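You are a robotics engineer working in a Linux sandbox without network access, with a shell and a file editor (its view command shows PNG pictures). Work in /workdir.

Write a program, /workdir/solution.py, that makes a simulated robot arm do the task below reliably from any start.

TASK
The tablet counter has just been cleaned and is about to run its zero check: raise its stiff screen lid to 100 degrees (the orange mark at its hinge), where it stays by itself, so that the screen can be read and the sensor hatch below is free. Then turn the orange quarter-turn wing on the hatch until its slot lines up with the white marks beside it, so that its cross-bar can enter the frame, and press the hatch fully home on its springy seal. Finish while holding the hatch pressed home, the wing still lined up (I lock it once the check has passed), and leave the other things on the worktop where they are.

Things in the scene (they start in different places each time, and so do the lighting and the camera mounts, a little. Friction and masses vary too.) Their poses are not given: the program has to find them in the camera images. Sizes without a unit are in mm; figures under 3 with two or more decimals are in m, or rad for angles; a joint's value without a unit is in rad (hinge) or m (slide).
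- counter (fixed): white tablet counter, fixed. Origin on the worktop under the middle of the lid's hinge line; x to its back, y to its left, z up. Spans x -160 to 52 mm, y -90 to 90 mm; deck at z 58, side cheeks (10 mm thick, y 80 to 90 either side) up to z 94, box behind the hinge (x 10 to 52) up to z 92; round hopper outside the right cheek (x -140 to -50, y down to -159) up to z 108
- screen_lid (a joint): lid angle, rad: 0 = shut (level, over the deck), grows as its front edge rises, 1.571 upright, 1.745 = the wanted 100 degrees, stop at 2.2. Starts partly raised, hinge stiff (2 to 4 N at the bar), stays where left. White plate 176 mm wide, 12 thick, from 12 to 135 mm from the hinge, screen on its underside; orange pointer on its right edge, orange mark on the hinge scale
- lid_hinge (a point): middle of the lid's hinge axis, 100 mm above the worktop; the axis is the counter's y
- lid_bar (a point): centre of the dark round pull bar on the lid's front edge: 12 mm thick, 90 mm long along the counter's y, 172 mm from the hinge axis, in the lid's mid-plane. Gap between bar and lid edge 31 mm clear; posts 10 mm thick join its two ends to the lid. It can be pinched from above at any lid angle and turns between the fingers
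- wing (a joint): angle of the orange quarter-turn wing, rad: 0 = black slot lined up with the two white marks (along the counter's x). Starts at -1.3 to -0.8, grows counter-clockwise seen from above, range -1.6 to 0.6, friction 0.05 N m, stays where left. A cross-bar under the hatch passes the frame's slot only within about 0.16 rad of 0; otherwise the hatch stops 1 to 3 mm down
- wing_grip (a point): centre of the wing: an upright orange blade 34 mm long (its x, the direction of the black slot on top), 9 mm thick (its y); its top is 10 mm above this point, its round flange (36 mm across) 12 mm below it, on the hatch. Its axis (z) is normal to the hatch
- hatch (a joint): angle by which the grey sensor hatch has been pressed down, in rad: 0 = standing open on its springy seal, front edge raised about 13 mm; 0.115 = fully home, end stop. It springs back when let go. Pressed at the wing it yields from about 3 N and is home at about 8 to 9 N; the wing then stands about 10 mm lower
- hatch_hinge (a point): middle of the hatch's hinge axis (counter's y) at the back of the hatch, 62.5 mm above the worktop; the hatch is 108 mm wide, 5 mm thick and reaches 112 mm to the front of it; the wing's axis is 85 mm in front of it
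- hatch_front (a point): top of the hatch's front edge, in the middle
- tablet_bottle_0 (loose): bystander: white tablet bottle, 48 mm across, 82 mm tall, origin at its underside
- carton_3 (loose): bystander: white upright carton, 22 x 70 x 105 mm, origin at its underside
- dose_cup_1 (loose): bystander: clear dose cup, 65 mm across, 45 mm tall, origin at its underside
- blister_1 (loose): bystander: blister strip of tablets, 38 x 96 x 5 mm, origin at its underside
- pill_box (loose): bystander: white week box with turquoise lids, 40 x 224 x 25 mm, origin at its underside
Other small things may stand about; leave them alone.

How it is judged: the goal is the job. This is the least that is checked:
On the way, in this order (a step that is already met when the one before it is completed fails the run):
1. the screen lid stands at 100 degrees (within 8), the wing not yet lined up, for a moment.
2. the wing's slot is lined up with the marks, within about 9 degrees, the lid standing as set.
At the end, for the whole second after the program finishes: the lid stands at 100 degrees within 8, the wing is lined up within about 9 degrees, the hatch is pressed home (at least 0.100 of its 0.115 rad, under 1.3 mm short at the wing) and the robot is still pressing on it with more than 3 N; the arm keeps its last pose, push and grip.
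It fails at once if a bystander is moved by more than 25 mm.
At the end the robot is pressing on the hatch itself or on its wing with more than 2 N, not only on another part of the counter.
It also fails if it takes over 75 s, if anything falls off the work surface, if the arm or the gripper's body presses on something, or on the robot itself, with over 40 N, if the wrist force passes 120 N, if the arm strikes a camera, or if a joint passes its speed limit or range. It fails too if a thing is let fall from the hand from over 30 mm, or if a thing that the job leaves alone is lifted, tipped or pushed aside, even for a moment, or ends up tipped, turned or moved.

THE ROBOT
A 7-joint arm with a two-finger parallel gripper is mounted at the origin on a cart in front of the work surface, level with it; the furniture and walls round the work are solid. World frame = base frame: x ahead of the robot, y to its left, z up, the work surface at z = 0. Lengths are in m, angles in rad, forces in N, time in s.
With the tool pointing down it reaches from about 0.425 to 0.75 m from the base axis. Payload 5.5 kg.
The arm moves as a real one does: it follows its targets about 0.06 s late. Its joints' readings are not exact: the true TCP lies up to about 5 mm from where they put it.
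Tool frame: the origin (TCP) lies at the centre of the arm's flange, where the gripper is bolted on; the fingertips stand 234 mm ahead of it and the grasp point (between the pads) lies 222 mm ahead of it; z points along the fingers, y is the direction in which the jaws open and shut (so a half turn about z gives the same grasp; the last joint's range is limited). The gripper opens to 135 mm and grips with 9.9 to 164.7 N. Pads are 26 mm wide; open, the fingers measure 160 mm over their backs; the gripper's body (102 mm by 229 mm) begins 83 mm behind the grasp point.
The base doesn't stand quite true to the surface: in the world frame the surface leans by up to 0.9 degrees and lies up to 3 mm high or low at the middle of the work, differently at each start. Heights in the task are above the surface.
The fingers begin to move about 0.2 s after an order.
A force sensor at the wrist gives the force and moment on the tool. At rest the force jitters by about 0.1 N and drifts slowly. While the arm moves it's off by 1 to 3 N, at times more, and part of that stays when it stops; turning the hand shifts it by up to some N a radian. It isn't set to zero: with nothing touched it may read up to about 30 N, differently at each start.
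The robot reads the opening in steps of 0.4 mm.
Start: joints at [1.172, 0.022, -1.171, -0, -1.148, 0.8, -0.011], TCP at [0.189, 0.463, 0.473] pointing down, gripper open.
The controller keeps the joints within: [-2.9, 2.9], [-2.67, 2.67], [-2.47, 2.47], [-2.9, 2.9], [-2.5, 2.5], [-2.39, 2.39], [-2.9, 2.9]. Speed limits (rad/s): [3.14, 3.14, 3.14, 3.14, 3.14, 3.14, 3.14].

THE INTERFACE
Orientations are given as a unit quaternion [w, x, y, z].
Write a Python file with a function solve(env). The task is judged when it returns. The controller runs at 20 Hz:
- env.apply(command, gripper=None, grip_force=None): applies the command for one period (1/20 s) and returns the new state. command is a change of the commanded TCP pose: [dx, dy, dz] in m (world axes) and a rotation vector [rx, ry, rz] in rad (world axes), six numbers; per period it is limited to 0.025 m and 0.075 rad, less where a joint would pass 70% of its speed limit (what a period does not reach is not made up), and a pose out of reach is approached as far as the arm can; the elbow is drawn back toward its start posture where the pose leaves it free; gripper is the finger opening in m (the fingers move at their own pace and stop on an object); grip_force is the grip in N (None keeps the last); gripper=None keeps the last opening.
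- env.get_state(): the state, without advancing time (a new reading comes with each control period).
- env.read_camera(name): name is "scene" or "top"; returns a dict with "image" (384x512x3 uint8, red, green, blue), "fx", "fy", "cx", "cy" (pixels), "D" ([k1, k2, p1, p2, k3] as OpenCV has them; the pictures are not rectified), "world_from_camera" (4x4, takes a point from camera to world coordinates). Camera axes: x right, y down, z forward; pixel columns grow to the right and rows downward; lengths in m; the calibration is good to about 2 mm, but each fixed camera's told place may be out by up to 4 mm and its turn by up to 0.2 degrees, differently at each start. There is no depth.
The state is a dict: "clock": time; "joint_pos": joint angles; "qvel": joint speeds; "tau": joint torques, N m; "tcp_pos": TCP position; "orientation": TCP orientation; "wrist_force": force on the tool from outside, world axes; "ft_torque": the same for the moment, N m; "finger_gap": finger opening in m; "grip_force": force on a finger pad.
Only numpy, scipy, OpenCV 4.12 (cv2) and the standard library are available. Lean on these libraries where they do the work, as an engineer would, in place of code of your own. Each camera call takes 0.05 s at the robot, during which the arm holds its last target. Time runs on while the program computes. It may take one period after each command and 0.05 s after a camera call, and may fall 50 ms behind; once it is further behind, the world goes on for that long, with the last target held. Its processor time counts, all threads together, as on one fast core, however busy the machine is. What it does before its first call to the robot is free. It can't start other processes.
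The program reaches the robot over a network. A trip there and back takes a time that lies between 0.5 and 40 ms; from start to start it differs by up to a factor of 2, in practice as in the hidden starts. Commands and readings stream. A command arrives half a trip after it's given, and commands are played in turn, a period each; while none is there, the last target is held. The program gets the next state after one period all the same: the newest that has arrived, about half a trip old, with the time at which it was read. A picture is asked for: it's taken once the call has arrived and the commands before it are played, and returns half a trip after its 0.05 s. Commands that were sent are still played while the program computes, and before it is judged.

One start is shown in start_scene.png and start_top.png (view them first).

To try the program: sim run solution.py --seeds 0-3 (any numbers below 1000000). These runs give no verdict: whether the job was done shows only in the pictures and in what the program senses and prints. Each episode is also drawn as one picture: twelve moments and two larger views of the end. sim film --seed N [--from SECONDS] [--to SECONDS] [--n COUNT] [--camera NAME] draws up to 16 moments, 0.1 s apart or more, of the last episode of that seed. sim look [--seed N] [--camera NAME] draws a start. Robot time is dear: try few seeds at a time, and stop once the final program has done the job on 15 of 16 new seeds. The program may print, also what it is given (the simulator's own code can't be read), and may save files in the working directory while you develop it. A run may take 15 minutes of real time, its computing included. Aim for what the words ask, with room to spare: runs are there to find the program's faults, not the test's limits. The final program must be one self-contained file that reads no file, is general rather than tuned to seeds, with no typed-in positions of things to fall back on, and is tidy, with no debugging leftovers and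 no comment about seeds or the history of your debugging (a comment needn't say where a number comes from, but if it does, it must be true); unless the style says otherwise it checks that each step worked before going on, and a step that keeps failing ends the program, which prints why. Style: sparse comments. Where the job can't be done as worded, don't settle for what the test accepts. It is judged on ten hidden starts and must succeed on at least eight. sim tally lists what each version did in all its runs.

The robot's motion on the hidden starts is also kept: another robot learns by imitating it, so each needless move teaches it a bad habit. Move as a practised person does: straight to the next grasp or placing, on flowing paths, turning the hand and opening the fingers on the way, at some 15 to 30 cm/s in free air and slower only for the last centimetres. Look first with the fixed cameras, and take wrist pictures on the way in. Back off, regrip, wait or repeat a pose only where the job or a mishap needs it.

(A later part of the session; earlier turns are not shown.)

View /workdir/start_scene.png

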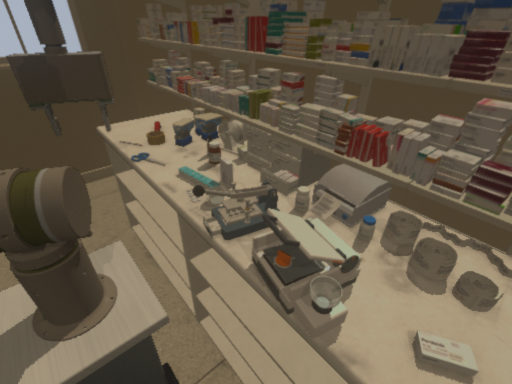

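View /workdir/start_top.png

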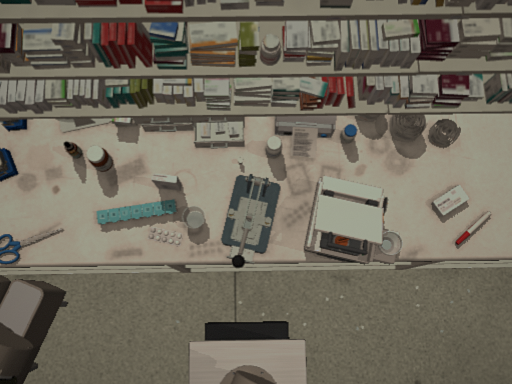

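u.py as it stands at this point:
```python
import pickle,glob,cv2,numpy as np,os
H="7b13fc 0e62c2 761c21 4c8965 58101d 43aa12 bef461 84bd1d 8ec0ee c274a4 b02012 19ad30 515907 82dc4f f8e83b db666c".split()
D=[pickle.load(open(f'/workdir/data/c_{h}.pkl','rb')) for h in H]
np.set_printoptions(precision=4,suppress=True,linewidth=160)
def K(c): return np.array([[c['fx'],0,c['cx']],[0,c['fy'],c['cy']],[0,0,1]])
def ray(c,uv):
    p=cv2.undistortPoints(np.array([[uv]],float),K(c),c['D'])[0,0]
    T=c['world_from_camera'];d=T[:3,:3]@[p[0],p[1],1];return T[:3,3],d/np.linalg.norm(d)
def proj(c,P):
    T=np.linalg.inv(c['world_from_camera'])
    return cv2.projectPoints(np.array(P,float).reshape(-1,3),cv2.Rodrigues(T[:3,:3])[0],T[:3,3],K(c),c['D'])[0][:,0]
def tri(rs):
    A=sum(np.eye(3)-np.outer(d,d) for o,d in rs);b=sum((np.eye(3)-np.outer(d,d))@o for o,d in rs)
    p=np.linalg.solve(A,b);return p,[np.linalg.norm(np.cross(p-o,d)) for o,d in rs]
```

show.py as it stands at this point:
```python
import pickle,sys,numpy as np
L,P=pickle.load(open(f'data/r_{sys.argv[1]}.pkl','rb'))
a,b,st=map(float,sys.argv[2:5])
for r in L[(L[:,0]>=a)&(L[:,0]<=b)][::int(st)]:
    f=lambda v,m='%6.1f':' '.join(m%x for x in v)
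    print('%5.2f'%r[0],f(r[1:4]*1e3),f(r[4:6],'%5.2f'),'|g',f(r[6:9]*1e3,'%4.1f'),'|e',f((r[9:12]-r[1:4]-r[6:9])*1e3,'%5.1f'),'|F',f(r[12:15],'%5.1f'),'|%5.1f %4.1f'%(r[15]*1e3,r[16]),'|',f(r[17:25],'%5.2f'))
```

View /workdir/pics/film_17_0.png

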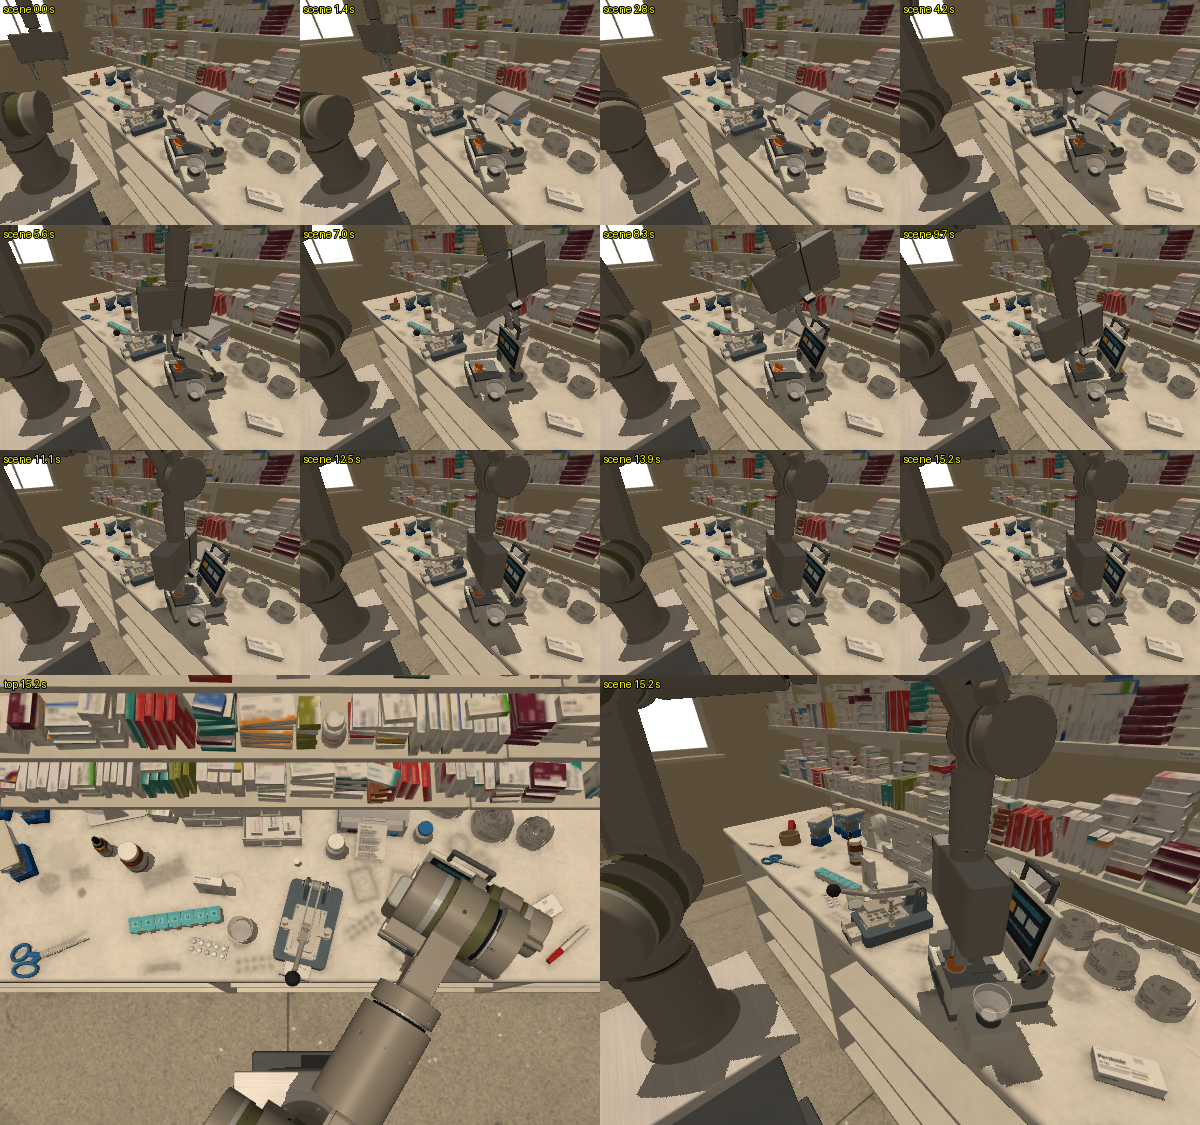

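```bash
cd /workdir; sim film --seed 0 --from 9.5 --to 10.3 --n 4 --camera scene; python3 - <<'E'
from u import *
from scipy.spatial.transform import Rotation as R
L,P=pickle.load(open('data/r_7432_57709.pkl','rb'))
C=R.from_euler('z',-.5495)
b=L[(L[:,0]>9.5)&(L[:,0]<9.65)][:,25:31].mean(0)
for r in L[(L[:,0]>9.5)&(L[:,0]<10.7)]:
    A=(C*R.from_euler('YZY',[-r[4],r[5],np.pi])).inv()
    print(round(r[0],2),A.apply(r[25:28]-b[:3]).round(1),A.apply(r[28:31]-b[3:]).round(3),r[15])
o=[]
for n,c in P:
    ce=proj(c,[.48,-.29,.11 if n=='top' else .13])[0].astype(int);w=65
    o.append(cv2.resize((255*(c['image'][ce[1]-w:ce[1]+w,ce[0]-w:ce[0]+w,::-1]/200.).clip(0,1)**.7).astype('uint8'),None,fx=6,fy=6,interpolation=cv2.INTER_CUBIC))
cv2.imwrite('z.png',cv2.vconcat([cv2.hconcat(o[1:3]),cv2.hconcat(o[3:5])]))
E
```

View /workdir/z.png

```text
picture: /workdir/pics/part_0_0.png
9.53 [ 0.1 -0.1  0.3] [-0.001  0.004  0.002] 0.029889000000000002
9.58 [ 0.  -0.2 -0.2] [ 0.006 -0.006 -0.004] 0.029889000000000002
9.63 [-0.1  0.3 -0.1] [-0.004  0.003  0.002] 0.029889000000000002
9.68 [ 0.5  0.5 -4.6] [-0.187  0.087 -0.009] 0.029889000000000002
9.73 [ 0.3  2.2 -0.9] [-0.599  0.042 -0.032] 0.029889000000000002
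9.78 [ 1.   2.1 -1.2] [-0.651  0.29  -0.047] 0.029889000000000002
9.83 [ 1.6  2.4 -1.8] [-0.716  0.431 -0.062] 0.029889000000000002
9.88 [ 1.1  2.2 -1.7] [-0.646  0.303 -0.051] 0.029889000000000002
9.93 [-0.4  3.9  0.1] [-1.182 -0.159 -0.043] 0.027675
9.98 [-6.8  7.6  1.8] [-2.17  -1.793 -0.027] 0.020664000000000002
10.03 [-3.  17.3  5. ] [-4.859 -1.015  0.001] 0.011439000000000001
10.08 [-0.2  6.2  1.8] [-1.773 -0.27   0.009] 0.010332000000000001
10.13 [-3.4  7.1 -1.8] [-1.626 -0.87   0.008] 0.010332000000000001
10.18 [-3.9  6.6 -6.1] [-1.658 -1.051  0.014] 0.010332000000000001
10.23 [-4.2  6.5 -7.8] [-1.664 -1.112 -0.003] 0.010332000000000001
10.28 [-4.2  6.7 -9. ] [-1.67  -1.189  0.004] 0.010332000000000001
10.33 [ -4.3   6.7 -10. ] [-1.694 -1.176  0.002] 0.010332000000000001
10.38 [ -4.4   5.1 -11.9] [-1.311 -1.165  0.012] 0.010332000000000001
10.43 [ -4.2   3.7 -15.1] [-0.941 -1.078  0.008] 0.010332000000000001
10.48 [ -4.    4.8 -24. ] [-1.214 -1.065  0.026] 0.010332000000000001
10.53 [ -2.    0.7 -29.1] [-0.136 -0.524  0.075] 0.010332000000000001
10.58 [ -3.    2.5 -29. ] [-0.709 -0.728  0.132] 0.010701
10.63 [ -3.4   3.6 -27.2] [-0.897 -0.749  0.074] 0.010332000000000001
10.68 [ -2.6   3.8 -27.3] [-0.929 -0.608  0.127] 0.010332000000000001
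```

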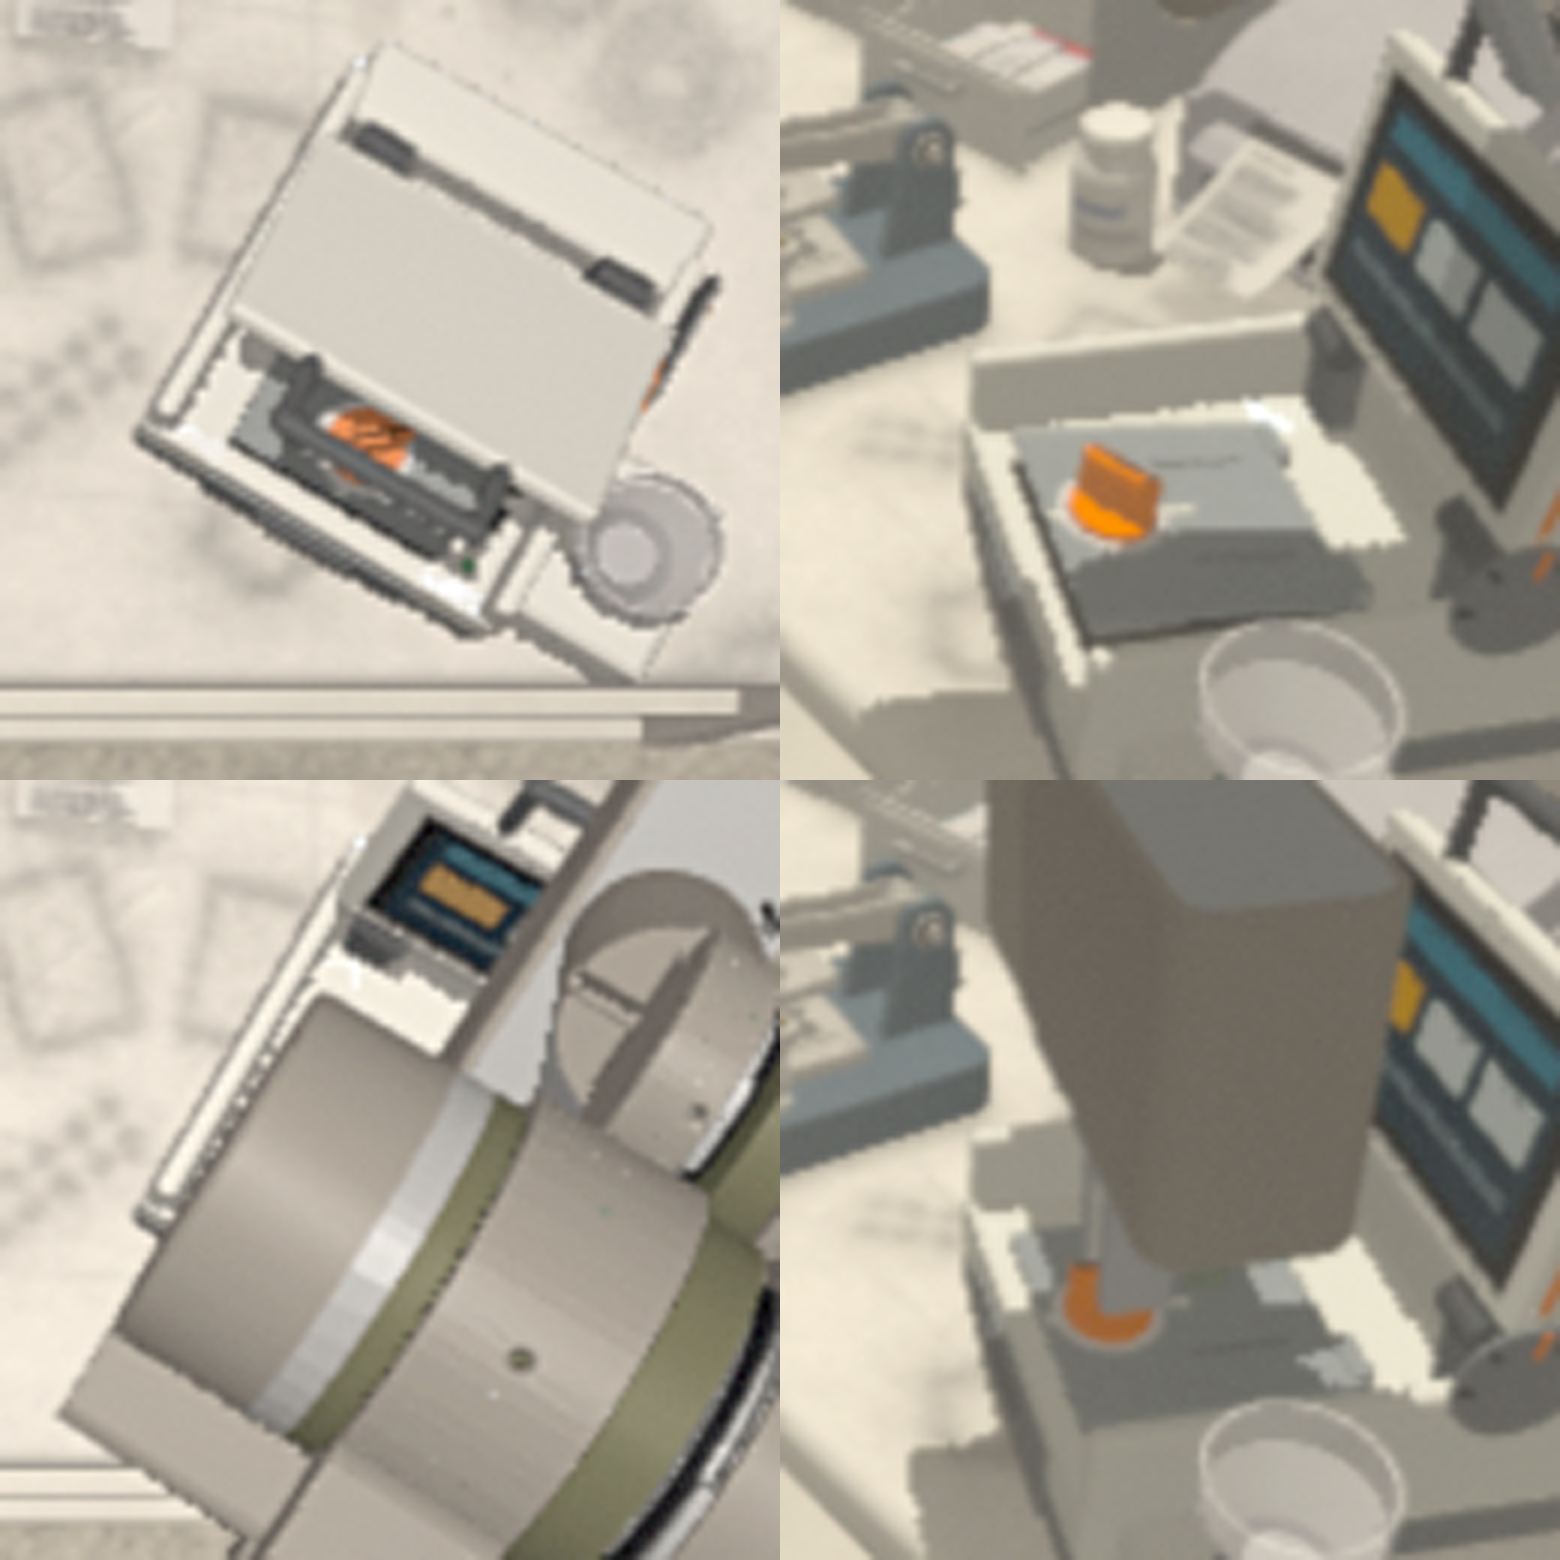

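```bash
cd /workdir; cat vis.py mot.py > lib.py; cat > t5.py <<'E'
from u import *
from lib import *
L,P=pickle.load(open('data/r_7432_57709.pkl','rb'))
c=Counter([0.55642396,-0.34227295,0.00082268],-0.54948,0.528)
v=View(P[2][1]);ce=np.round(v.project(c.world(WING))).astype(int);w=15;S=20
im=cv2.undistort(P[2][1]['image'],v.K,v.D)[ce[1]-w:ce[1]+w,ce[0]-w:ce[0]+w,::-1]
wm=cv2.cvtColor((v.warmth[ce[1]-w:ce[1]+w,ce[0]-w:ce[0]+w].clip(0,1)*255).astype('uint8'),cv2.COLOR_GRAY2BGR)
o=[]
for a,base in((-1.225,im),(-.85,im),(-1.05,wm)):
    b=cv2.resize(base,None,fx=S,fy=S,interpolation=cv2.INTER_NEAREST)
    turn = np.linspace(0, 2 * np.pi, 24)
    flange = np.c_[0.018 * np.cos(turn), 0.018 * np.sin(turn), np.full(24, -0.012)]
    blade = np.array(list(np.ndindex(2, 2, 2))) * BLADE + [-0.017, -0.0045, -0.012]
    for part in (flange, rot("z", a).apply(blade)):
        px=v.project(c.world(on_hatch(part + [-WING_REACH, 0, WING_HEIGHT])))
        cv2.polylines(b,[cv2.convexHull(np.int32((px-ce+w+.5)*S))],True,(0,255,0))
    o.append(b)
cv2.imwrite('z.png',cv2.hconcat(o))
for d,(o,y,l,sh) in zip(D,pickle.load(open('fit.pkl','rb'))): wing_angle(View(d['scene']),Counter(o,y,l))
E
python3 t5.py
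```

View /workdir/z.png

```text
wing -1.2250000000000014 0.96308935
wing -1.075000000000002 0.98344547
wing -1.1500000000000017 0.9697841
wing -0.7000000000000033 0.83566606
wing -1.350000000000001 0.94482386
wing -1.2000000000000015 0.95430094
wing -1.2500000000000013 0.9468005
wing -1.1750000000000016 0.94057345
wing -1.3000000000000012 0.9675817
wing -0.8500000000000028 0.98667586
wing -1.4000000000000008 0.95696735
wing -1.3000000000000012 0.9296868
wing -1.4000000000000008 0.9637751
wing -1.075000000000002 0.97212726
wing -1.3000000000000012 0.93725365
wing -1.3750000000000009 0.9779055
```

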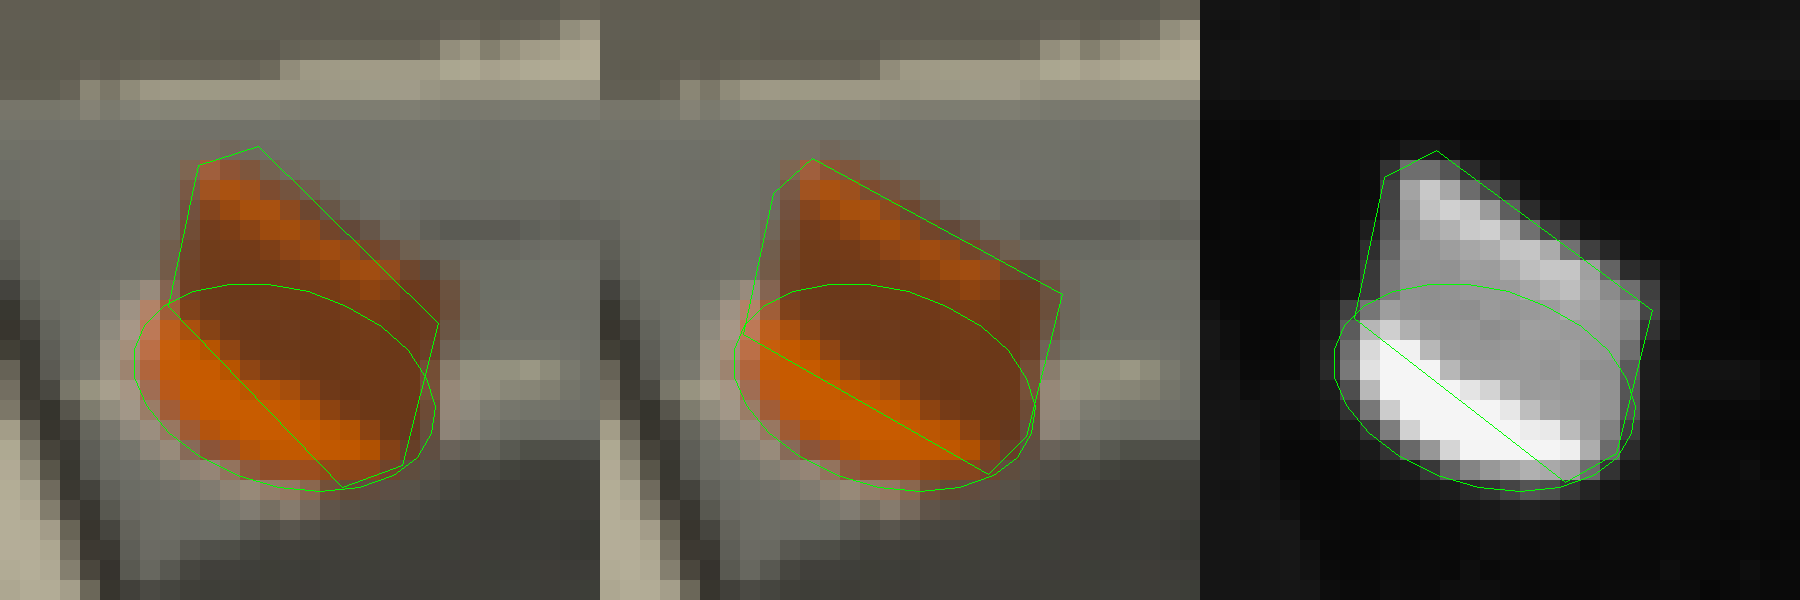

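```bash
cd /workdir; cat > t6.py <<'E'
from u import *
from lib import *
L,P=pickle.load(open('data/r_7432_57709.pkl','rb'))
FIT=pickle.load(open('fit.pkl','rb'))
def sil(view,counter,lo,span,H=WING_HEIGHT):
    zoom, half, slack = 4, 15, 4
    corner = np.round(view.project(counter.world(WING))).astype(int) - half
    u, v = corner - slack
    size = 2 * (half + slack)
    w=view.warmth[v:v + size, u:u + size]
    patch = np.clip((w-np.median(w) - lo) / span, 0, 1)
    patch = cv2.resize(patch, None, fx=zoom, fy=zoom, interpolation=cv2.INTER_LINEAR)
    turn = np.linspace(0, 2 * np.pi, 24)
    flange = np.vstack([np.c_[0.018 * np.cos(turn), 0.018 * np.sin(turn), np.full(24, z)] for z in(-.012,-.014)])
    blade = np.array(list(np.ndindex(2, 2, 2))) * BLADE + [-0.017, -0.0045, -0.012]
    angles, scores = np.arange(-1.6, -0.5, 0.025), []
    for angle in angles:
        drawn = np.zeros((2 * half * zoom,) * 2, np.float32)
        for part in (flange, rot("z", angle).apply(blade)):
            pixels = view.project(counter.world(on_hatch(part + [-WING_REACH, 0, H])))
            hull = cv2.convexHull(np.int32(((pixels - corner + 0.5) * zoom - 0.5) * 16))
            cv2.fillConvexPoly(drawn, hull, 1.0, shift=4)
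        drawn = cv2.GaussianBlur(drawn, (0, 0), 0.6 * zoom)
        scores.append(cv2.matchTemplate(patch, drawn, cv2.TM_CCOEFF_NORMED).max())
    return angles[np.argmax(scores)],max(scores)
def edge(view,counter):
    angles=np.arange(-1.5,-.6,.02);across=np.arange(-.004,.016,.0005)
    g=np.stack(np.meshgrid(np.linspace(-.012,.012,13),across,[.010]),-1)[:,:,0]
    sc=[]
    for a in angles:
        px=view.project(counter.world(on_hatch(rot('z',a).apply(g.reshape(-1,3))+[-WING_REACH,0,WING_HEIGHT])))
        w=map_coordinates(view.warmth,px.T[::-1],order=1).reshape(g.shape[:2]).mean(1)
        sc.append((w[:-6]-w[6:]).max())
    return angles[np.argmax(sc)],max(sc)
cases=[(View(P[2][1]),Counter(*FIT[0][:3]))]+[(View(d['scene']),Counter(*f[:3])) for d,f in zip(D,FIT)]
o=[]
for i,(v,c) in enumerate(cases):
    r=[sil(v,c,.05,.35),sil(v,c,.1,.25),edge(v,c)]
    print(i-1,np.array(r).round(2).ravel())
    d=P[2][1] if i==0 else D[i-1]['scene']
    ce=np.round(v.project(c.world(WING))).astype(int);w=14;S=11
    b=cv2.resize((255*(cv2.undistort(d['image'],v.K,v.D)[ce[1]-w:ce[1]+w,ce[0]-w:ce[0]+w,::-1]/200.).clip(0,1)**.7).astype('uint8'),None,fx=S,fy=S,interpolation=cv2.INTER_CUBIC)
    for (a,_),col in zip(r[::2],((0,255,0),(255,0,0))):
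      for q in ([[-.017,.0045,.01],[.017,.0045,.01]],[[-.017,-.0045,-.012],[.017,-.0045,-.012]]):
        px=v.project(c.world(on_hatch(rot('z',a).apply(q)+[-WING_REACH,0,WING_HEIGHT])))
        cv2.polylines(b,[np.int32((px-ce+w+.5)*S)],False,col)
    o.append(b)
o.append(o[0]*0)
cv2.imwrite('z.png',cv2.vconcat([cv2.hconcat(o[i:i+6]) for i in(0,6,12)]))
E
python3 t6.py
```

View /workdir/z.png

```text
-1 [-1.08  0.98 -1.08  0.98 -0.88  0.29]
0 [-1.03  0.99 -1.08  0.99 -0.96  0.24]
1 [-1.08  0.99 -1.08  0.99 -1.02  0.33]
2 [-1.    0.98 -1.    0.98 -0.88  0.43]
3 [-1.1   0.85 -1.25  0.85 -0.64  0.18]
4 [-1.2   0.98 -1.2   0.98 -1.12  0.24]
5 [-1.15  0.97 -1.15  0.97 -0.92  0.31]
6 [-1.1   0.98 -1.1   0.98 -1.    0.27]
7 [-0.95  0.98 -1.    0.98 -0.84  0.2 ]
8 [-1.23  0.98 -1.28  0.98 -1.12  0.29]
9 [-0.8   1.   -0.8   0.99 -0.84  0.4 ]
10 [-1.35  0.97 -1.35  0.97 -1.22  0.2 ]
11 [-1.08  0.93 -1.08  0.93 -0.62  0.31]
12 [-1.33  0.98 -1.33  0.98 -1.26  0.41]
13 [-1.03  0.98 -1.08  0.98 -1.04  0.34]
14 [-1.08  0.98 -1.08  0.98 -1.04  0.25]
15 [-1.28  0.99 -1.28  0.99 -1.16  0.34]
```

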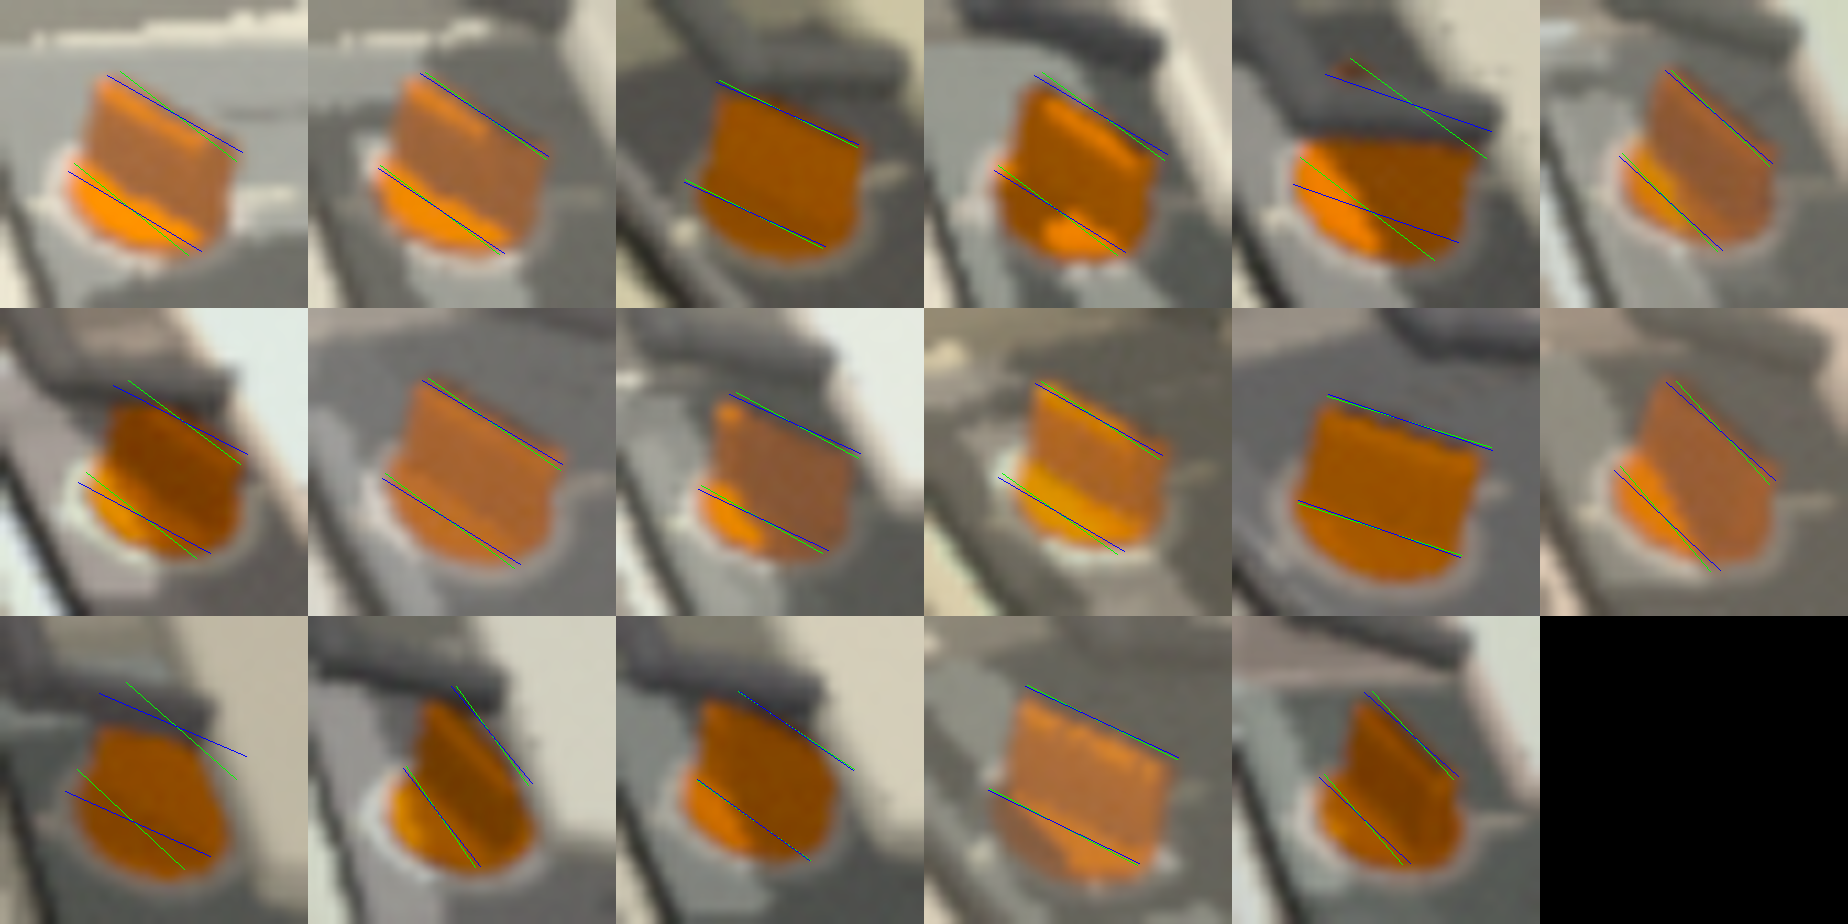

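```bash
cd /workdir; python3 show.py 7432_57709 7.8 9.3 2; cat > t7.py <<'E'
from u import *
from lib import *
L,P=pickle.load(open('data/r_7432_57709.pkl','rb'))
c=Counter([0.55642396,-0.34227295,0.00082268],-0.54948,0.528)
o=[]
for k,a,sh in((2,1.70,(0,.2)),(2,1.745,(0,.2)),(2,1.79,(0,.2))):
    v=View(P[k][1]);U,V=np.meshgrid(np.arange(.11,-.11,-1/3000),np.arange(-.19,0.03,1/3000))
    px=(v.project(c.world(on_lid(a,np.c_[V.ravel(),U.ravel(),0*U.ravel()-.006])))+sh).reshape(*U.shape,2).astype('f4')
    im=cv2.remap(P[k][1]['image'],px[...,0],px[...,1],cv2.INTER_CUBIC)[...,::-1]
    im=(255*(im/190).clip(0,1)**.7).astype('uint8').copy();im[::30]=im[::30]//2+[0,90,0];im[:,::30]=im[:,::30]//2+[0,90,0]
    cv2.rectangle(im,(66,165),(594,534),(0,0,255));o.append(im)
cv2.imwrite('z.png',cv2.hconcat(o))
d=D[0];print(tri([ray(d['scene'],np.array([676,646])/3.5),ray(d['top'],(252,266))]))
E
python3 t7.py
```

View /workdir/z.png

```text
 7.83   31.0    0.0  267.1  0.50 -1.57 |g -1.2 -0.0  2.0 |e   0.5  -3.2  -0.3 |F  -0.1  -0.2  -0.0 | 28.4  0.0 | -0.56 -0.08 -1.37 -0.00 -0.96  0.40  1.56  0.01
 7.93   27.0    0.0  272.6  0.50 -1.57 |g -1.2 -0.0  2.0 |e   4.5  -3.2  -3.0 |F  -0.2   0.3   0.1 | 29.9  0.0 | -0.56 -0.08 -1.37  0.00 -0.96  0.40  1.56  0.01
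 8.03   17.6    0.0  280.5  0.49 -1.56 |g -1.2 -0.0  2.0 |e  11.6  -2.0  -5.1 |F   1.3   0.2   0.3 | 29.9  0.0 | -0.56 -0.09 -1.37  0.00 -0.96  0.40  1.56  0.02
 8.13    1.4    0.0  287.5  0.48 -1.55 |g -1.2 -0.0  2.0 |e  13.5  -1.2  -6.9 |F  -0.4  -0.9  -0.1 | 29.9  0.0 | -0.57 -0.11 -1.36  0.00 -0.98  0.42  1.55  0.02
 8.23  -20.9    0.0  291.3  0.45 -1.53 |g -1.2 -0.0  2.0 |e  17.1  -0.9  -3.3 |F   0.4  -0.3   1.2 | 29.9  0.0 | -0.57 -0.13 -1.36  0.00 -1.00  0.44  1.53  0.03
 8.33  -47.7    0.0  290.6  0.41 -1.49 |g -1.2 -0.0  2.0 |e  20.4  -0.7   2.6 |F  -0.0  -1.6   1.1 | 29.9  0.0 | -0.57 -0.16 -1.36  0.00 -1.03  0.47  1.50  0.04
 8.43  -74.0    0.0  285.4  0.37 -1.45 |g -1.2 -0.0  2.0 |e  22.0  -0.5  10.3 |F  -0.1  -0.5  -0.9 | 29.9  0.0 | -0.57 -0.19 -1.36  0.00 -1.07  0.49  1.47  0.05
 8.53  -98.6    0.0  275.6  0.33 -1.41 |g -1.2 -0.0  2.0 |e  20.7  -0.2  14.3 |F  -0.4   1.1  -1.6 | 29.9  0.0 | -0.57 -0.22 -1.38  0.00 -1.10  0.51  1.43  0.05
 8.63 -118.6    0.0  259.1  0.29 -1.36 |g -1.2 -0.0  2.0 |e  17.1   0.1  19.1 |F   0.9  -1.3  -0.0 | 29.9  0.0 | -0.57 -0.24 -1.40  0.00 -1.13  0.52  1.38  0.05
 8.73 -130.1    0.0  235.6  0.26 -1.32 |g -1.2 -0.0  2.0 |e  10.3   0.4  24.0 |F   0.8   1.3   1.6 | 29.9  0.0 | -0.57 -0.25 -1.43  0.00 -1.14  0.52  1.33  0.05
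 8.83 -132.8    0.0  208.3  0.23 -1.27 |g -1.2 -0.0  2.0 |e   0.1   0.6  28.0 |F  -2.9  -1.0   0.9 | 29.9  0.0 | -0.57 -0.24 -1.47  0.00 -1.15  0.52  1.29  0.04
 8.93 -130.6    0.0  180.0  0.21 -1.25 |g -1.2 -0.0  2.0 |e  -5.7   0.7  29.0 |F  -1.5  -0.7   0.1 | 29.9  0.0 | -0.57 -0.23 -1.50  0.00 -1.14  0.50  1.25  0.03
 9.03 -127.1    0.0  154.6  0.20 -1.23 |g -1.2 -0.0  2.0 |e  -5.9   0.7  26.7 |F   1.0  -0.1   0.4 | 29.9  0.0 | -0.57 -0.21 -1.54  0.00 -1.13  0.47  1.23  0.01
 9.13 -123.6    0.0  134.7  0.20 -1.23 |g -1.2 -0.0  2.0 |e  -5.4   0.6  22.5 |F   0.7   1.0   0.0 | 29.9  0.0 | -0.57 -0.19 -1.57  0.00 -1.11  0.44  1.21  0.01
 9.23 -120.8    0.0  120.4  0.20 -1.23 |g -1.2 -0.0  2.0 |e  -3.4   0.5  17.0 |F  -0.4   0.2  -1.0 | 29.9  0.0 | -0.57 -0.17 -1.60  0.00 -1.09  0.41  1.21  0.00
(array([ 0.337 , -0.0077,  0.181 ]), [np.float64(0.00449456521852501), np.float64(0.004494565218525045)])
```

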